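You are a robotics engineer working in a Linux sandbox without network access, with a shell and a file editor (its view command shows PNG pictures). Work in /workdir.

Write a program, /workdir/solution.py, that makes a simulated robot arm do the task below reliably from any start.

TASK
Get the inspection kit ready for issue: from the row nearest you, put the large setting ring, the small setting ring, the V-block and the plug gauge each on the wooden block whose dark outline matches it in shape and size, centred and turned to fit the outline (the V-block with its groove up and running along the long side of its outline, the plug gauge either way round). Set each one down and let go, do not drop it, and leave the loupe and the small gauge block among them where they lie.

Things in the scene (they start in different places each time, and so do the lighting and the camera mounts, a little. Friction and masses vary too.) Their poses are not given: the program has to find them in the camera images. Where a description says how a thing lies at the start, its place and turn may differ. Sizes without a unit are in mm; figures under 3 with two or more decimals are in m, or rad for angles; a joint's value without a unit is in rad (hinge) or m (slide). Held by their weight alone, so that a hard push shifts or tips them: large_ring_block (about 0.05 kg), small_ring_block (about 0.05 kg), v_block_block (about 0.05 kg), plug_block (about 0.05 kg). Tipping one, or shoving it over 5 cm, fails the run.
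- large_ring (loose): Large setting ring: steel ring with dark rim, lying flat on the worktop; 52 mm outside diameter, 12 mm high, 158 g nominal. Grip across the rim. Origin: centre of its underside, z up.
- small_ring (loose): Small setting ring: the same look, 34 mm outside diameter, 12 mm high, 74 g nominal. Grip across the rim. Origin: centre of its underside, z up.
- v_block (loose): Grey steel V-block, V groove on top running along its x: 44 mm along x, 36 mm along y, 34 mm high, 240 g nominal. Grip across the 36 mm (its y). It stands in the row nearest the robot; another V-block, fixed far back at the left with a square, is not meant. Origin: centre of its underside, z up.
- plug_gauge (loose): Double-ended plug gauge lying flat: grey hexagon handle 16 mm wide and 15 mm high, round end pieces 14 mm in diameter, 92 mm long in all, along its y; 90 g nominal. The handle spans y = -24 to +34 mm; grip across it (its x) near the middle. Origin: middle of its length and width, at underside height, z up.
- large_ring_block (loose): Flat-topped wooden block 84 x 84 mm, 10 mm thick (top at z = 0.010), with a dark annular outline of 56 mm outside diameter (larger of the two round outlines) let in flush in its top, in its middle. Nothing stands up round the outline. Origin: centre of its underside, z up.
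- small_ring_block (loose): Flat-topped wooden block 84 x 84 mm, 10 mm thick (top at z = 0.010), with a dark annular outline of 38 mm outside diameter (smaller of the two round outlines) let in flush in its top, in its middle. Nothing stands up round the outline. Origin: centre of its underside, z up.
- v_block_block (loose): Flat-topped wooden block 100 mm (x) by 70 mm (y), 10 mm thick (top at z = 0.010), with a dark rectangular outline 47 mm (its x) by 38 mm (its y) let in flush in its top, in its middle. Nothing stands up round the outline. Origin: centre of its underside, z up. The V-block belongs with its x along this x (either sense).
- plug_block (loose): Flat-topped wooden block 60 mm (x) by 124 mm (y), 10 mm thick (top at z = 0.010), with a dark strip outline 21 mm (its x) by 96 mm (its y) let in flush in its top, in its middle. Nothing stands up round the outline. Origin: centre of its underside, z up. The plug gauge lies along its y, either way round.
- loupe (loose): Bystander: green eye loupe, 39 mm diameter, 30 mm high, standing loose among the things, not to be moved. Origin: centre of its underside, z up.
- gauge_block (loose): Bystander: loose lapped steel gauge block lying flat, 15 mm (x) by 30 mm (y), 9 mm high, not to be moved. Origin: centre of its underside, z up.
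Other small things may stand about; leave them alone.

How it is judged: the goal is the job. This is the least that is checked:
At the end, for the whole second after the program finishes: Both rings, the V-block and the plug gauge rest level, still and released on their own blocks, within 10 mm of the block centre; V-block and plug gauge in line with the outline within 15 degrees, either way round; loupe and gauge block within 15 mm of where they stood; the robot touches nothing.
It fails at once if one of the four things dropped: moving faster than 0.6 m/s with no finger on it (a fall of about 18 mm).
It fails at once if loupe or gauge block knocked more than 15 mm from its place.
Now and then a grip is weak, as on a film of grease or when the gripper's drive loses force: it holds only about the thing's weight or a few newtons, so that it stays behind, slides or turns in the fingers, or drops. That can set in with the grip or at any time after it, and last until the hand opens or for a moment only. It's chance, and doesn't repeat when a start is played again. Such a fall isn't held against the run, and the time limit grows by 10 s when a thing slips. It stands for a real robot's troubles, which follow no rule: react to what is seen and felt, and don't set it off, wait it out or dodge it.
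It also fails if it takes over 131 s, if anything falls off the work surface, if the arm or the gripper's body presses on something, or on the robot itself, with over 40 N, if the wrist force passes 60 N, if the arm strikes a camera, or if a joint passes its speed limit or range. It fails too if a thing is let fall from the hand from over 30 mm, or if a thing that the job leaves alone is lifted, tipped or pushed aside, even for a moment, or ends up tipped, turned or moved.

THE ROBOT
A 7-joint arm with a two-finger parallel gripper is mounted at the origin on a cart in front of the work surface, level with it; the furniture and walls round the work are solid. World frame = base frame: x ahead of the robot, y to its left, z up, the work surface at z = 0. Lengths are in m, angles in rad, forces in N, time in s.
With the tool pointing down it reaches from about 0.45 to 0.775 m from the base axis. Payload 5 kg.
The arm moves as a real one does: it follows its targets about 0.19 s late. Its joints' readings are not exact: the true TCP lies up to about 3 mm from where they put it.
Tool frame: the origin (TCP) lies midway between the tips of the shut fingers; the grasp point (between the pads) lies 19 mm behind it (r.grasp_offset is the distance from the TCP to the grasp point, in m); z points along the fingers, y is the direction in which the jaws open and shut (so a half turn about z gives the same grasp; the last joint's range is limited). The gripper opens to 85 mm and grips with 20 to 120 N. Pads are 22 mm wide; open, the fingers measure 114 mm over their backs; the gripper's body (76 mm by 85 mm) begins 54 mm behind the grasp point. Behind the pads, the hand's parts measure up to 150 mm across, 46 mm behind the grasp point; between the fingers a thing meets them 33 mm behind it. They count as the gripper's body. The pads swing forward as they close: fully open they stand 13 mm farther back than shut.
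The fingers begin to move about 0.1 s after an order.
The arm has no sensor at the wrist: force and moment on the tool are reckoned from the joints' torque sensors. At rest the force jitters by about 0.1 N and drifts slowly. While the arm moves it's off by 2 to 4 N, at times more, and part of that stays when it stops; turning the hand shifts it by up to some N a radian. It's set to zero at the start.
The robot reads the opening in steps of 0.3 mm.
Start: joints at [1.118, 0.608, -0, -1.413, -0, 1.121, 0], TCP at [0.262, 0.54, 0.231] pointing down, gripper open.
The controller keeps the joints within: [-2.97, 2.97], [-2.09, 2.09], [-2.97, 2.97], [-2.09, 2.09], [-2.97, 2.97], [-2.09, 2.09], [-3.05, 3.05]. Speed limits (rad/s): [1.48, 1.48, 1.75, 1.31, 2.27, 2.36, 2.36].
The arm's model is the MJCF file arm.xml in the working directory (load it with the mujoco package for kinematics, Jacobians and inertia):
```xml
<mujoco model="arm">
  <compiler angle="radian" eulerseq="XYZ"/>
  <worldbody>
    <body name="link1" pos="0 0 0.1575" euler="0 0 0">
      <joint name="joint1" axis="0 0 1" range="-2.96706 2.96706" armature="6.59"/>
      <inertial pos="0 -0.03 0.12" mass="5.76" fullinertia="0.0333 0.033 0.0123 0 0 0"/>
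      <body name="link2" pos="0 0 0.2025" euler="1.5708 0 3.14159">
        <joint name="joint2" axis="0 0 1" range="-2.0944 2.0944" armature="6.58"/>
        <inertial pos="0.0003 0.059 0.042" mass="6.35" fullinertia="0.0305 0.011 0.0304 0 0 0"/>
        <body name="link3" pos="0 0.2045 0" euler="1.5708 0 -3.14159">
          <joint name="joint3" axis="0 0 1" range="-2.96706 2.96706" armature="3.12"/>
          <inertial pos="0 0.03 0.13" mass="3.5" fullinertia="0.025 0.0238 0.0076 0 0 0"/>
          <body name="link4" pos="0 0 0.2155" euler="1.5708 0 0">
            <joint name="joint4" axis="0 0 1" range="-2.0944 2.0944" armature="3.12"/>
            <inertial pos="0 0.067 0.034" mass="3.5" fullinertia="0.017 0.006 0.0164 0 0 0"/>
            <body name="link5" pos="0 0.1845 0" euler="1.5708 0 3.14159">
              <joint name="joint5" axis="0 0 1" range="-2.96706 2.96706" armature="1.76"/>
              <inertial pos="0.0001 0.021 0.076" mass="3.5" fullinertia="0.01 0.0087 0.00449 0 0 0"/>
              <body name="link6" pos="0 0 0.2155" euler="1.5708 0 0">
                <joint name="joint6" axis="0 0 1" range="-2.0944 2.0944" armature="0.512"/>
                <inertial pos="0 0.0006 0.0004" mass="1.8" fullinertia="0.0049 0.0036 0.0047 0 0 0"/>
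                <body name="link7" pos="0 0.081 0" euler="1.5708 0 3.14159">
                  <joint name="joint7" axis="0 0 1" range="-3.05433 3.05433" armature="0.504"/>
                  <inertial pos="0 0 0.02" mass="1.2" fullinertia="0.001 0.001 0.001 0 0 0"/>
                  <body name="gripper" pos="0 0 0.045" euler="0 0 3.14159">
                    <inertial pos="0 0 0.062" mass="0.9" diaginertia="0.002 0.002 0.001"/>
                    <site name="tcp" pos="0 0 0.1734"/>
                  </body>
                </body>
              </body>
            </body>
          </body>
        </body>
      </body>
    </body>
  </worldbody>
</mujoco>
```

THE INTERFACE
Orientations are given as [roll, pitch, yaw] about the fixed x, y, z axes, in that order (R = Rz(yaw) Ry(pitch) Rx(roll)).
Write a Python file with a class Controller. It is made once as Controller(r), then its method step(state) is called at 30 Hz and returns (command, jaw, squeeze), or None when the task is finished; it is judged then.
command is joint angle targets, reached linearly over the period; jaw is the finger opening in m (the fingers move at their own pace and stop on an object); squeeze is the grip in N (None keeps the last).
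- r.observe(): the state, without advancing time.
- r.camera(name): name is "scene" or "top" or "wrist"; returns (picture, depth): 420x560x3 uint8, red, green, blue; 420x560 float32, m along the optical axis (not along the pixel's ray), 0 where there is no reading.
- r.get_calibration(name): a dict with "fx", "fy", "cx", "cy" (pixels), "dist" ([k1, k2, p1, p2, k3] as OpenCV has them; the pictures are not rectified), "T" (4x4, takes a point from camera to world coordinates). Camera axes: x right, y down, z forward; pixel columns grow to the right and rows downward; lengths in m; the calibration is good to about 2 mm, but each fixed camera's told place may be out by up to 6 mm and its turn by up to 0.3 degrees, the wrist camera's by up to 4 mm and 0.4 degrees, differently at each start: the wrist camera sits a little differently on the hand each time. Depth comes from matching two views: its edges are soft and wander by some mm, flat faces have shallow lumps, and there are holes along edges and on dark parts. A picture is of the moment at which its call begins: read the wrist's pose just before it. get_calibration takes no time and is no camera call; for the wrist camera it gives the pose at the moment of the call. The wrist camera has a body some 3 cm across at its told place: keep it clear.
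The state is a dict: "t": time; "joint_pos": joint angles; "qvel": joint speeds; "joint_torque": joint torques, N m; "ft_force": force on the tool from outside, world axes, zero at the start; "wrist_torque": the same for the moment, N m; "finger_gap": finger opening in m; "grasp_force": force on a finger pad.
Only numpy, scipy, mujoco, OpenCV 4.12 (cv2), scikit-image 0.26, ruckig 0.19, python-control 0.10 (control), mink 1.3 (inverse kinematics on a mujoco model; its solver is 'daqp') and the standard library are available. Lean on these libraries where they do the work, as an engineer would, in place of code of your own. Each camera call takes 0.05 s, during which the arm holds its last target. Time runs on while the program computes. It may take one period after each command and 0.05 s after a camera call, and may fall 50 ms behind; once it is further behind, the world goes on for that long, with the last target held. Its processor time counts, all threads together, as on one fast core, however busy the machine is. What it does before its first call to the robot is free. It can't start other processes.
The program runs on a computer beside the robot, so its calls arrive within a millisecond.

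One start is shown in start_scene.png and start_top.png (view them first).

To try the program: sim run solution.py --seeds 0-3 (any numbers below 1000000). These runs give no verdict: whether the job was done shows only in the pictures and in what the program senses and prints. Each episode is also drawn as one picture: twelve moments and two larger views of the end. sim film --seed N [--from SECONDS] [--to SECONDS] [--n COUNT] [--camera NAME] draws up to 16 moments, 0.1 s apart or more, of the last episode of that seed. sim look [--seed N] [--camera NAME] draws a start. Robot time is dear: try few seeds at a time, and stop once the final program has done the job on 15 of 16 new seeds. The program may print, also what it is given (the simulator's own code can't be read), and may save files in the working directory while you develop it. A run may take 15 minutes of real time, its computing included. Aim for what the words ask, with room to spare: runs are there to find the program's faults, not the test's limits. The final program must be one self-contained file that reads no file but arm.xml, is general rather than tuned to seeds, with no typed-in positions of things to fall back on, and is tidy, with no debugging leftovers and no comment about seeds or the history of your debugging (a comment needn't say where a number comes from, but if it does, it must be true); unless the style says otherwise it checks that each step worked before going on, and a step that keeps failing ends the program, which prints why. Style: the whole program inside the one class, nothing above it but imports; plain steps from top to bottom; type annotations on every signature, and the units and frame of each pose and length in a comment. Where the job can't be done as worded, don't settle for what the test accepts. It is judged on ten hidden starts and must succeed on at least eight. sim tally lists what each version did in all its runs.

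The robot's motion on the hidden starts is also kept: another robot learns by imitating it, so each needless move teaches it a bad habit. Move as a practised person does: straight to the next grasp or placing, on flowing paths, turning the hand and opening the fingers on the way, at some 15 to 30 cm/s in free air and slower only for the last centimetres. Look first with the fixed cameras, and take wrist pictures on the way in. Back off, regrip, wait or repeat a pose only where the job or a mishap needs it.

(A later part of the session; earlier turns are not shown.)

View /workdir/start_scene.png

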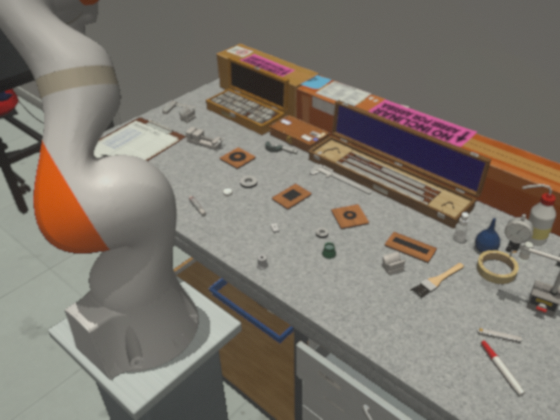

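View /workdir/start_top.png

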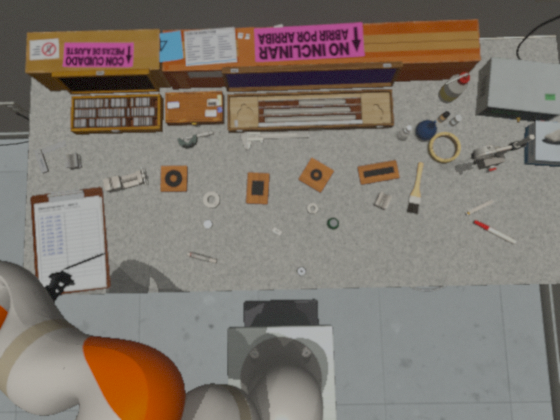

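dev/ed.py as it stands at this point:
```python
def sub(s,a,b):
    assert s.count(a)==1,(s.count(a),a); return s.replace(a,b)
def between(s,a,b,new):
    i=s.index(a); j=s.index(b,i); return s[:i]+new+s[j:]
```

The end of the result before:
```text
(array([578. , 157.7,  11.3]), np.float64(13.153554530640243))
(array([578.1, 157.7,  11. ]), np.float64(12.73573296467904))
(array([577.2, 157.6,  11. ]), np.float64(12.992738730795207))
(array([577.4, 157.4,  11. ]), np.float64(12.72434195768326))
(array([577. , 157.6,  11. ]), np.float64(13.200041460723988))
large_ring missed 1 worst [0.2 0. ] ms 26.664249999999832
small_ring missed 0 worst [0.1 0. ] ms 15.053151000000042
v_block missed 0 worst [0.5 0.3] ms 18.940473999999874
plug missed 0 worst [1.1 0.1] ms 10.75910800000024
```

```bash
cd /workdir; sed -n 1,470p solution.py; awk 'length>110{print FILENAME": "FNR": "length}' solution.py; wc -l solution.py
```

```text
from collections.abc import Generator
from itertools import permutations

import cv2
import mink
import mujoco
import numpy as np
import ruckig
from scipy.optimize import least_squares
from scipy.spatial.transform import Rotation


class Controller:
    """Puts both setting rings, the V-block and the plug gauge on their wooden blocks.

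    The top camera maps the bench; the wrist camera refines each part and block on the way in,
    measures how the part sits in the fingers, and checks it after release.

    Lengths are in m, angles in rad, forces in N, times in s. Positions are in the world frame
    unless a comment says otherwise. A pose is a 4x4 matrix from a body's frame to the world; that
    frame has its origin in the middle of the body, x along its length and z up. The hand frame
    has its origin at the TCP, y along the jaws' travel and z up, away from the finger tips.
    """

    Steps = Generator[None, None, None]  # a piece of the job; each yield is one control period

    class Mishap(Exception):
        """A step did not work, and the part may be tried again."""

    # Length, width (gripped across) and height, m, body frame.
    SIZE = {
        "large_ring": (0.052, 0.052, 0.012), "large_ring_block": (0.084, 0.084, 0.010),
        "small_ring": (0.034, 0.034, 0.012), "small_ring_block": (0.084, 0.084, 0.010),
        "v_block": (0.044, 0.036, 0.034), "v_block_block": (0.100, 0.070, 0.010),
        "plug": (0.092, 0.016, 0.015), "plug_block": (0.124, 0.060, 0.010),
    }
    BORE = {"large_ring": 0.025, "small_ring": 0.014}  # inside diameter, m
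    GROOVE_ROOT = 0.021  # m above the V-block's underside; the flanks rise at 45 degrees
    # The parts, and how far above its underside the finger tips grip each, m.
    TIP_HEIGHT = {"large_ring": 0.0045, "small_ring": 0.0045, "v_block": 0.017, "plug": 0.004}

    CELL = 0.003  # side of a cell of the bench map, m
    MAP_X, MAP_Y = (0.33, 0.80), (-0.54, 0.54)  # the bench within reach, m, world frame
    REACH = (0.38, 0.80)  # where things are looked for, m from the base axis

    PERIOD = 1 / 30  # s
    JOINT_SPEED = (1.48, 1.48, 1.75, 1.31, 2.27, 2.36, 2.36)  # limits, rad/s
    HAND_TO_TOOL = np.diag([1.0, -1.0, -1.0, 1.0])
    HOVER = 0.085  # TCP height of the empty hand between parts, m, world frame
    BLEND = 0.45  # overlap of a vertical and a level move, s
    DESCENT, GENTLE, CREEP = 0.13, 0.02, 0.008  # going down: in free air, near contact, onto it; m/s
    SQUEEZE = 25.0  # N
    TRIES = 6  # for each part
    TIME_LIMIT = 128.0  # s

    def __init__(self, r: object) -> None:
        self.robot = r
        model = mujoco.MjModel.from_xml_path("arm.xml")
        self.measured = mink.Configuration(model)
        self.commanded = mink.Configuration(model)
        self.tool_task = mink.FrameTask("tcp", "site", position_cost=1.0, orientation_cost=0.05)
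        self.elbow_task = mink.PostureTask(model, cost=np.array([0, 0, 0.01, 0, 0, 0, 0]))
        self.elbow_task.set_target(np.zeros(7))
        speeds = {f"joint{i + 1}": 0.85 * limit for i, limit in enumerate(self.JOINT_SPEED)}
        self.limits = [mink.ConfigurationLimit(model, min_distance_from_limits=0.025),
                       mink.VelocityLimit(model, speeds)]
        self.rays = {camera: self.pixel_rays(camera) for camera in ("top", "wrist")}

        self.sense(r.observe())
        self.commanded.update(self.state["joint_pos"])
        self.home = self.hand.copy()  # start pose of the hand, clear of the top camera's view
        # The hand's path: x, y (m) and yaw (rad) in one generator, z (m) in another; world frame.
        self.level = self.Axes([*self.hand[:2, 3], self.heading(self.hand)],
                               [0.7, 0.7, 4.0], [5.0, 5.0, 30.0], self.PERIOD)
        self.vertical = self.Axes([self.hand[2, 3]], [0.7], [5.0], self.PERIOD)
        self.jaw = 0.085  # ordered opening, m

        # Centres of the map's cells, m, world frame.
        self.cells = np.dstack(np.meshgrid(np.arange(*self.MAP_X, self.CELL),
                                           np.arange(*self.MAP_Y, self.CELL), indexing="ij"))
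        self.clutter = np.zeros(self.cells.shape[:2])  # height of all that is left alone, m
        self.poses: dict[str, np.ndarray] = {}  # of the parts and blocks, as last seen
        self.top_error = np.zeros(2)  # what the top camera's xy lacks, m, world frame
        self.skew = 0.0  # where the wrist camera sees the middle of the jaws, m, hand frame y
        self.held_gap = 0.0  # opening on the held part, m; 0 with an empty hand
        self.hold = np.eye(4)  # pose of the held part in the hand frame
        self.hold_seen = False  # whether the wrist camera has confirmed that pose
        self.job = self.run()

    def step(self, state: dict) -> tuple[np.ndarray, float, float] | None:
        self.sense(state)
        if state["t"] > self.TIME_LIMIT:
            print("Stopped: out of time.")
            return None
        try:
            next(self.job)
        except StopIteration:
            return None
        x, y, yaw = self.level.advance()
        z, = self.vertical.advance()
        self.tool_task.set_target(mink.SE3.from_matrix(self.pose(x, y, z, yaw) @ self.HAND_TO_TOOL))
        speed = mink.solve_ik(self.commanded, [self.tool_task, self.elbow_task], self.PERIOD,
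                              "daqp", damping=1e-8, limits=self.limits)
        self.commanded.integrate_inplace(speed, self.PERIOD)
        return self.commanded.q, self.jaw, self.SQUEEZE

    # ------------------------------------------------------------------ the job

    def run(self) -> Steps:
        try:
            self.survey()
        except self.Mishap as mishap:
            print(f"Stopped: {mishap}.")
            return
        todo = list(min(permutations(self.TIP_HEIGHT), key=self.empty_travel))
        failures = dict.fromkeys(todo, 0)
        while todo:
            part = todo[0]
            try:
                if not self.held_gap:
                    yield from self.approach(part, wide=failures[part] > 0)
                    if self.seated(part):
                        todo.pop(0)
                        continue
                    yield from self.grasp(part, gingerly=failures[part] > 0)
                yield from self.carry(part)
                yield from self.set_down(part)
                yield from self.release_and_check(part)
                todo.pop(0)
            except self.Mishap as mishap:
                print(f"{self.state['t']:.1f} s, {part}: {mishap}.")
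                yield from self.recover(part)
                failures[part] += 1
                if failures[part] == self.TRIES:
                    print(f"Stopped: {part} failed {self.TRIES} times.")
                    break
                # A falling part may have struck one that was already placed.
                spot, radius = self.poses[part][:2, 3], self.SIZE[part][1] / 2 + 0.02
                todo += [other for other in self.TIP_HEIGHT
                         if other not in todo and self.outside(other, spot) < radius]
        while not (self.level.arrived() and self.vertical.arrived()):
            yield
        if not todo:
            print("All four parts are on their blocks.")

    def survey(self) -> None:
        """Find the parts and blocks with the top camera, and map everything else."""
        heights, wood = self.top_view()
        for part in self.TIP_HEIGHT:
            self.poses[part] = self.search(part, heights)
            self.poses[part + "_block"] = self.search(part + "_block", wood)
        standing = cv2.morphologyEx(np.uint8(heights > 0.005), cv2.MORPH_OPEN, np.ones((2, 2)))
        self.clutter = heights * standing
        self.clutter[np.linalg.norm(self.cells - self.hand[:2, 3], axis=2) < 0.15] = 0  # the arm itself
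        for name in self.poses:
            self.clutter[self.outside(name, self.cells) < 0.008] = 0

    def empty_travel(self, order: tuple[str, ...]) -> float:
        """How far the empty hand travels if the parts are done in this order, m."""
        first = np.linalg.norm(self.poses[order[0]][:2, 3] - self.hand[:2, 3])
        return first + sum(self.distance(a + "_block", b) for a, b in zip(order, order[1:]))

    def approach(self, part: str, wide: bool) -> Steps:
        """Move over the part and find it with the wrist camera while coming in. A wide look is
        taken from higher up, for a part that may have fallen to one side."""
        for _ in range(3):
            goal = self.poses[part][:2, 3].copy()
            if not self.REACH[0] <= np.linalg.norm(goal) <= self.REACH[1]:
                raise self.Mishap("out of reach")
            _, yaw, opening = self.plan_grasp(part, 1.0)
            if wide:
                yaw = self.level.target[2]
            top = self.poses[part][2, 3] + self.SIZE[part][2] / 2  # m, world frame
            low_z = 0.10 if wide else max(0.045, top + 0.02)  # the TCP stays above this, m
            cruise_z = max(self.HOVER, low_z, top + 0.065, self.tallest(part, goal) + 0.025)
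            yield from self.set_off(part, goal, yaw, cruise_z)
            while True:
                if self.hand[2, 3] > 0.05:
                    self.jaw = opening
                if self.level.time_left < self.BLEND and self.jaw == opening:
                    self.move_vertical(max(low_z, self.tallest(part, goal) + 0.015))
                    if (self.distance_to(goal) < 0.03 and self.level.time_left < 0.3
                            and -0.01 < self.hand[2, 3] - self.vertical.target[0] < 0.09
                            and self.state["finger_gap"] > opening - 0.004):
                        break
                yield

            points = self.wrist_view()
            seen = self.locate(part, points)
            if seen is None:
                yield from self.search_again(part)
                raise self.Mishap("not recognised from close up; looked for it from above")
            if not self.top_error.any():
                self.align_map(seen[:2, 3] - goal)
            self.poses[part] = seen
            for block in (name + "_block" for name in self.TIP_HEIGHT):
                if self.distance(part, block) < 0.10:
                    self.sight_block(block, points)
            if np.linalg.norm(seen[:2, 3] - goal) < 0.025:
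                return
            wide = False  # it lay off to one side, perhaps half hidden: look again from over it
        raise self.Mishap("not seen twice in the same place")

    def grasp(self, part: str, gingerly: bool) -> Steps:
        """Come down round the part, gingerly if it may lie awkwardly, and close the fingers."""
        _, width, height = self.SIZE[part]
        tips, yaw, self.jaw = self.plan_grasp(part, 30.0)
        centre = self.poses[part][:3, 3]
        top = centre[2] + height / 2  # m, world frame
        goal = tips[:2] - self.skew * self.pose(0, 0, 0, yaw)[:2, 1]
        floors = self.tip_floors(self.heights_without(part), tips, np.array([yaw]), self.jaw)[:, 0]
        if floors[0] > top + 0.003:
            raise self.Mishap("no room for the fingers")
        self.move_level(goal, yaw)
        rim = max(top, self.tallest(part, goal)) + 0.005  # m, world frame
        self.move_vertical(rim, self.DESCENT)
        # Go on past the rim only once the hand will be lined up by the time it gets there.
        while (self.level.time_left > max(self.vertical.position[0] - rim, 0) / self.DESCENT + 0.15
               or self.state["finger_gap"] < self.jaw - 0.004):
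            yield

        z = tips[2] - self.tip_retreat(width)
        slow_z = top + 0.003 if gingerly or floors[1] > tips[2] else z
        rest = self.state["ft_force"][2]
        while self.hand[2, 3] > z + 0.002:
            self.move_down(z, slow_z)
            yield
            if self.state["ft_force"][2] - rest > 7:
                self.vertical.halt([self.hand[2, 3] + 0.0015])
                if self.hand[2, 3] < top - 0.002:
                    yield from self.draw_clear(part)
                raise self.Mishap("a finger came down on something")

        opening, self.jaw = self.jaw, 0.0
        firm, deadline = 0, self.state["t"] + 1.0
        while firm < 2 and self.state["t"] < deadline:
            yield
            firm = firm + 1 if self.state["grasp_force"] > self.SQUEEZE / 2 else 0
        if firm < 2 or abs(self.state["finger_gap"] - width) > 0.006:
            self.jaw = opening
            yield from self.pause(0.3)
            raise self.Mishap("no firm grip")
        self.held_gap = self.state["finger_gap"]
        x, _, z = self.into(self.hand, centre)  # m, hand frame
        self.hold = self.pose(x, self.skew, z, 0)

    def draw_clear(self, part: str) -> Steps:
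        """With the open fingers, draw the part sideways off a neighbour that leaves no room."""
        yaw = self.level.target[2]
        across = self.pose(0, 0, 0, yaw)[:2, 1]  # the jaws' direction, world frame
        here = np.array(self.level.target[:2])
        heights = self.heights_without(part)
        options = []
        for shift in (-0.028, -0.016, 0.016, 0.028):  # m
            if heights[self.outside(part, self.cells - shift * across) < 0.004].max(initial=0) == 0:
                floors = self.tip_floors(heights, here + shift * across, np.array([yaw]), self.jaw)
                options.append((self.crowding(floors, self.TIP_HEIGHT[part])[0], abs(shift), shift))
        if not options:
            return
        shift = min(options)[2]
        slack = np.sign(shift) * (self.jaw - self.SIZE[part][1]) / 2
        yield from self.pause(0.2)
        self.move_level(here + (shift + slack) * across, yaw, 0.05)
        yield from self.pause(self.level.time_left + 0.2)
        self.poses[part][:2, 3] += shift * across

    def carry(self, part: str) -> Steps:
        """Take the part to just above its block, sighting block and grip on the way in."""
        block = part + "_block"
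        goal, yaw = self.placing(part, self.plan_placing(part))
        underside = max(self.tallest(part, goal), self.SIZE[block][2]) + 0.023
        yield from self.set_off(part, goal, yaw, underside + self.hang(part))
        while self.distance_to(goal) > 0.055 or self.level.time_left > self.BLEND:
            yield from self.watch_grip(part)
            if self.level.time_left < self.BLEND:
                self.move_vertical(self.SIZE[block][2] + self.hang(part) + 0.010, self.DESCENT)
        points = self.wrist_view()
        self.sight_hold(part, points)
        self.sight_block(block, points)
        self.move_level(*self.placing(part, yaw))
        self.move_vertical(self.SIZE[block][2] + self.hang(part) + 0.010, self.DESCENT)
        while self.level.time_left > 0.3:
            yield from self.watch_grip(part)

    def set_down(self, part: str) -> Steps:
        """Lower the part until the block is felt; one that hangs askew is pressed level."""
        top = self.SIZE[part + "_block"][2]
        touch_z = top + self.hang(part)  # TCP height at first touch, m, world frame
        flat_z = top + self.SIZE[part][2] / 2 - self.hold[2, 3]  # and with the part lying flat
        slow_z = touch_z + (0.010 if self.hold_seen else 0.03)
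        rest = self.state["ft_force"][2]
        while self.hand[2, 3] > flat_z - 0.003:
            creeping = self.vertical.position[0] < flat_z + 0.001
            if creeping:
                self.move_vertical(flat_z - 0.004, self.CREEP)
            else:
                self.move_down(flat_z - 0.004, slow_z)
            yield from self.watch_grip(part)
            if self.state["ft_force"][2] - rest > (5 if creeping else 10):
                break
        self.vertical.halt([self.hand[2, 3]])

    def release_and_check(self, part: str) -> Steps:
        """Let go, and look at the part while the hand rises from it."""
        gap, self.held_gap = self.state["finger_gap"], 0.0
        self.jaw = gap + 0.016
        deadline = self.state["t"] + 1.5
        while self.state["finger_gap"] < gap + 0.004:
            if self.state["t"] > deadline:
                self.held_gap, self.jaw = gap, 0.0
                raise self.Mishap("the fingers did not open")
            yield
        self.move_vertical(self.HOVER)
        while self.vertical.time_left > self.BLEND - 0.05:
            yield
        points = self.wrist_view()
        self.sight_block(part + "_block", points)
        seen = self.locate(part, points)
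        if seen is None:
            raise self.Mishap("not seen after release")
        self.poses[part] = seen
        if not self.seated(part):
            raise self.Mishap("not seated on its outline")

    def recover(self, part: str) -> Steps:
        """Stop going down, turn back to where the part was last known, and feel if it is held."""
        if self.vertical.position[0] < self.hand[2, 3]:
            self.vertical.halt([self.hand[2, 3] + 0.005])
        self.move_vertical(self.vertical.position[0] + 0.02 if self.held_gap else self.HOVER)
        if self.held_gap:
            self.move_level(self.poses[part][:2, 3], self.level.position[2])
            deadline = self.state["t"] + 0.5
            while self.state["finger_gap"] > 0.005 and self.state["t"] < deadline:
                yield
            self.held_gap = self.state["finger_gap"] if self.state["finger_gap"] > 0.005 else 0.0

    def search_again(self, part: str) -> Steps:
        """Take the arm out of the top camera's view and find a part that has strayed."""
        yield from self.set_off(part, self.home[:2, 3], self.heading(self.home), self.home[2, 3])
        while self.distance_to(self.home[:2, 3]) > 0.02:
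            yield
        heights, _ = self.top_view()
        known = cv2.GaussianBlur(self.heights_without(part), (0, 0), 0.7)
        self.poses[part] = self.search(part, np.float32(np.maximum(heights - known, -0.002)))

    def seated(self, part: str) -> bool:
        """Whether the part was last seen flat on its block, centred and in line."""
        block = part + "_block"
        offset = np.linalg.inv(self.poses[block]) @ self.poses[part]  # block frame
        sag = offset[2, 3] - (self.SIZE[block][2] + self.SIZE[part][2]) / 2
        in_line = part in self.BORE or abs(offset[0, 0]) > np.cos(np.radians(7))
        return bool(np.hypot(*offset[:2, 3]) < 0.005 and abs(sag) < 0.003 and in_line)

    # ------------------------------------------------------------------ planning

    def plan_grasp(self, part: str, inertia: float) -> tuple[np.ndarray, float, float]:
        """The middle of the finger tips (m, world), the hand's yaw (rad) and its opening (m) for
        the grasp. The greater the inertia, the less readily the hand turns from its course."""
        _, width, height = self.SIZE[part]
        pose = self.poses[part]
        yaws = self.hand_yaws(part, part)
        onward = self.hand_yaws(part, part + "_block")
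        turning = self.turn_cost(self.level.target[2], yaws, pose[:3, 3])
        turning += inertia * np.minimum(abs(yaws - self.level.target[2]), 0.1)
        turning += self.turn_cost(yaws[:, None], onward, self.poses[part + "_block"][:3, 3]).min(1)
        heights = self.heights_without(part)
        options = []
        for along in (0, -0.013, 0.013, -0.028, 0.028) if part == "plug" else (0,):  # m, body frame
            x, y, z = pose[:3, 3] + along * pose[:3, 0]
            wanted = z - height / 2 + self.TIP_HEIGHT[part]
            highest = z if part == "plug" else z + height / 2 - 0.0035
            for spare, reluctance in ((0.020, 0.0), (0.012, 3.0)):
                floors = self.tip_floors(heights, np.array([x, y]), yaws, width + spare)
                costs = turning + reluctance + 400 * abs(along) + self.crowding(floors, wanted)
                costs += 200 * (floors[0] > highest)
                tip_z = np.clip(floors[1], wanted, highest)
                options += [(cost, x, y, tip, yaw, width + spare) for cost, tip, yaw in zip(costs, tip_z, yaws)]
        _, x, y, z, yaw, opening = min(options)
        return np.array([x, y, z]), yaw, opening

    def plan_placing(self, part: str) -> float:
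        """The hand's yaw for setting the part on its block, rad, world frame."""
        block = part + "_block"
        centre = self.poses[block][:3, 3]
        yaws = self.hand_yaws(part, block)
        floors = self.tip_floors(self.heights_without(part), centre, yaws, self.held_gap + 0.016)
        costs = self.turn_cost(self.level.position[2], yaws, centre)
        costs += self.crowding(floors, self.SIZE[block][2] + self.TIP_HEIGHT[part])
        return yaws[np.argmin(costs)]

    def placing(self, part: str, yaw: float) -> tuple[np.ndarray, float]:
        """The hand's xy (m) and yaw (rad, close to the given) that put the held part over its
        outline; world frame."""
        block = self.poses[part + "_block"]
        if part not in self.BORE:
            yaw += (self.heading(block) - yaw + np.pi / 2) % np.pi - np.pi / 2
        return block[:2, 3] - self.pose(0, 0, 0, yaw)[:2, :2] @ self.hold[:2, 3], yaw

    def hang(self, part: str) -> float:
        """How far the held part's lowest point is below the TCP, m."""
        return abs(self.hold[2, :3]) @ self.SIZE[part] / 2 - self.hold[2, 3]

    def hand_yaws(self, part: str, place: str) -> np.ndarray:
        """The yaws (rad, world) that suit the part at this place and the last joint's range."""
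        pose = self.poses[place]
        bearing = np.arctan2(pose[1, 3], pose[0, 3])
        if part in self.BORE:
            yaws = self.level.target[2] + np.radians(np.arange(-360, 361, 10))
        else:
            yaws = self.heading(pose) + np.pi * np.arange(-2, 3)
        return yaws[abs(yaws - bearing) < 2.8]

    @staticmethod
    def turn_cost(start: np.ndarray | float, yaws: np.ndarray, place: np.ndarray) -> np.ndarray:
        """Favours short turns, and the wrist camera on the far side of the place (m, world)."""
        return (yaws - start) ** 2 + 0.4 * (yaws - np.arctan2(place[1], place[0])) ** 2

    def tip_floors(self, heights: np.ndarray, centre: np.ndarray, yaws: np.ndarray,
                   opening: float) -> np.ndarray:
        """The lowest safe finger tip height (m, world) for the hand over the centre (m, world):
        one column for each yaw, one row for each of four growing side margins."""
        offsets = self.cells - centre[:2]
        near = (heights > 0) & (np.linalg.norm(offsets, axis=2) < 0.10)
        (dx, dy), z = offsets[near].T, heights[near] + 0.0035
        cos, sin = np.cos(yaws)[:, None], np.sin(yaws)[:, None]
        x, y = abs(cos * dx + sin * dy), abs(cos * dy - sin * dx)  # m, hand frame
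        knuckles = np.where((x < 0.04) & (y < 0.078), z - 0.045, 0)
        beside = np.maximum(x - 0.011, y - opening / 2 - 0.0145)  # from the fingers' outline, m
        return np.array([np.where(beside < margin, z, knuckles).max(axis=1, initial=0)
                         for margin in (0.0, 0.004, 0.008, 0.012)])

    @staticmethod
    def crowding(floors: np.ndarray, tip_z: float) -> np.ndarray:
        """The cost, for each yaw, of neighbours that reach above the finger tips (m, world)."""
        return np.array([50.0, 20.0, 5.0, 1.0]) @ np.clip((floors - tip_z) / 0.006, 0, 1)

    def tallest(self, part: str, goal: np.ndarray) -> float:
        """The height (m) of the tallest other thing under the way to the goal (xy, m, world)."""
        start = np.array(self.level.position[:2])
        offsets, way = self.cells - start, goal - start
        along = np.clip(offsets @ way / (way @ way + 1e-9), 0, 1)
        under = np.linalg.norm(offsets - along[..., None] * way, axis=2) < 0.06
        return self.heights_without(part)[under].max(initial=0)

    def heights_without(self, part: str) -> np.ndarray:
        """The bench map (heights in m) with every body but this part where it was last seen."""
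        heights = self.clutter.copy()
        for name, pose in self.poses.items():
            if name != part:
                row, column = self.cell_of(pose[:2, 3])
                patch = np.s_[max(row - 25, 0):row + 26, max(column - 25, 0):column + 26]
                top = (pose[2, 3] + self.SIZE[name][2] / 2) * (self.outside(name, self.cells[patch]) < 0.001)
                heights[patch] = np.maximum(heights[patch], top)
        return heights

    @staticmethod
    def tip_retreat(opening: float) -> float:
        """How far behind the TCP the finger tips stand at this opening, m."""
        return 0.0572 - np.sqrt(0.0575**2 - (opening / 2 - 0.0055) ** 2)

    # ------------------------------------------------------------------ moving

    class Axes:
        """A jerk-limited motion of some axes (m or rad) whose target may change at any time."""

        def __init__(self, start: list[float], acceleration: list[float], jerk: list[float],
                     period: float) -> None:
            self.generator = ruckig.Ruckig(len(start), period)
            self.input = ruckig.InputParameter(len(start))
            self.output = ruckig.OutputParameter(len(start))
solution.py: 377: 112
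819 solution.py
```

```bash
cd /workdir; cat > dev/e8.py <<'E'
from ed import *
s=open('solution.py').read()
s=between(s,"            while True:\n","            points = self.wrist_view()\n            seen",'''            in_view = False
            while not in_view:
                yield
                if self.hand[2, 3] > 0.05:
                    self.jaw = opening
                if self.level.time_left < self.BLEND and self.jaw == opening:
                    self.move_vertical(max(low_z, self.tallest(part, goal) + 0.015))
                    in_view = (self.distance_to(goal) < 0.03 and self.level.time_left < 0.3
                               and -0.01 < self.hand[2, 3] - self.vertical.target[0] < 0.09
                               and self.state["finger_gap"] > opening - 0.004)

''')
s=sub(s,"""                options += [(cost, x, y, tip, yaw, width + spare) for cost, tip, yaw in zip(costs, tip_z, yaws)]
""","""                best = np.argmin(costs)
                options.append((costs[best], x, y, tip_z[best], yaws[best], width + spare))
""")
s=sub(s,"""                top = (pose[2, 3] + self.SIZE[name][2] / 2) * (self.outside(name, self.cells[patch]) < 0.001)
                heights[patch] = np.maximum(heights[patch], top)
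""","""                covered = self.outside(name, self.cells[patch]) < 0.001
                heights[patch] = np.maximum(heights[patch], covered * (pose[2, 3] + self.SIZE[name][2] / 2))
""")
s=sub(s,"- rest > 7:","- rest > 8:")
s=sub(s,"""        underside = max(self.tallest(part, goal), self.SIZE[block][2]) + 0.023
""","""        underside = max(self.tallest(part, goal), self.SIZE[block][2]) + 0.023  # m, world frame
""")
s=sub(s,"""        top = self.SIZE[part + "_block"][2]
        touch_z""","""        top = self.SIZE[part + "_block"][2]  # m, world frame
        touch_z""")
s=sub(s,"""        z = tips[2] - self.tip_retreat(width)
""","""        z = tips[2] - self.tip_retreat(width)  # TCP height, m, world frame
""")
s=sub(s,"""            wanted = z - height / 2 + self.TIP_HEIGHT[part]
""","""            wanted = z - height / 2 + self.TIP_HEIGHT[part]  # tip heights, m, world frame
""")
s=sub(s,"""((0.020, 0.0), (0.012, 3.0)):
""","""((0.020, 0.0), (0.012, 3.0)):  # extra opening (m), its cost
""")
s=sub(s,"""z (m) in another; world frame.
""","""z (m) in another; world frame.
        # The two lists are each axis's greatest acceleration and jerk.
""")
s=sub(s,"""[part])  # m, world""","""[part])  # m, world""") if False else s
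open('solution.py','w').write(s)
E
python dev/e8.py; sim run solution.py --seeds 1000-1007 | grep -v drawn
```

```text
seed 1000: ran (30.41 s, 0.78 s of it while the program computed)
  peaks (forces smoothed over 0.04 s; joint_speed as a share of its limit): {'wrist_N': 15.52, 'joint_speed': 0.65}
  printed:
    4.4 s, large_ring: slipped in the fingers.
    All four parts are on their blocks.
seed 1001: ran (27.38 s, 0.77 s of it while the program computed)
  peaks (forces smoothed over 0.04 s; joint_speed as a share of its limit): {'wrist_N': 15.12, 'joint_speed': 0.61}
  printed:
    All four parts are on their blocks.
seed 1002: ran (27.0 s, 0.78 s of it while the program computed)
  peaks (forces smoothed over 0.04 s; joint_speed as a share of its limit): {'wrist_N': 16.85, 'joint_speed': 0.7}
  printed:
    All four parts are on their blocks.
seed 1003: ran (27.64 s, 0.79 s of it while the program computed)
  peaks (forces smoothed over 0.04 s; joint_speed as a share of its limit): {'wrist_N': 15.26, 'joint_speed': 0.67}
  printed:
    All four parts are on their blocks.
seed 1004: ran (27.82 s, 0.73 s of it while the program computed)
  peaks (forces smoothed over 0.04 s; joint_speed as a share of its limit): {'wrist_N': 21.45, 'joint_speed': 0.6}
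  printed:
    All four parts are on their blocks.
seed 1005: ran (33.85 s, 0.67 s of it while the program computed)
  peaks (forces smoothed over 0.04 s; joint_speed as a share of its limit): {'wrist_N': 16.98, 'joint_speed': 0.68}
  printed:
    4.3 s, large_ring: slipped in the fingers.
    19.6 s, plug: slipped in the fingers.
    All four parts are on their blocks.
seed 1006: ran (31.47 s, 0.68 s of it while the program computed)
  peaks (forces smoothed over 0.04 s; joint_speed as a share of its limit): {'wrist_N': 25.69, 'joint_speed': 0.66}
  printed:
    3.9 s, small_ring: slipped in the fingers.
    All four parts are on their blocks.
seed 1007: ran (26.6 s, 0.68 s of it while the program computed)
  peaks (forces smoothed over 0.04 s; joint_speed as a share of its limit): {'wrist_N': 17.9, 'joint_speed': 0.54}
  printed:
    All four parts are on their blocks.
8 run
```

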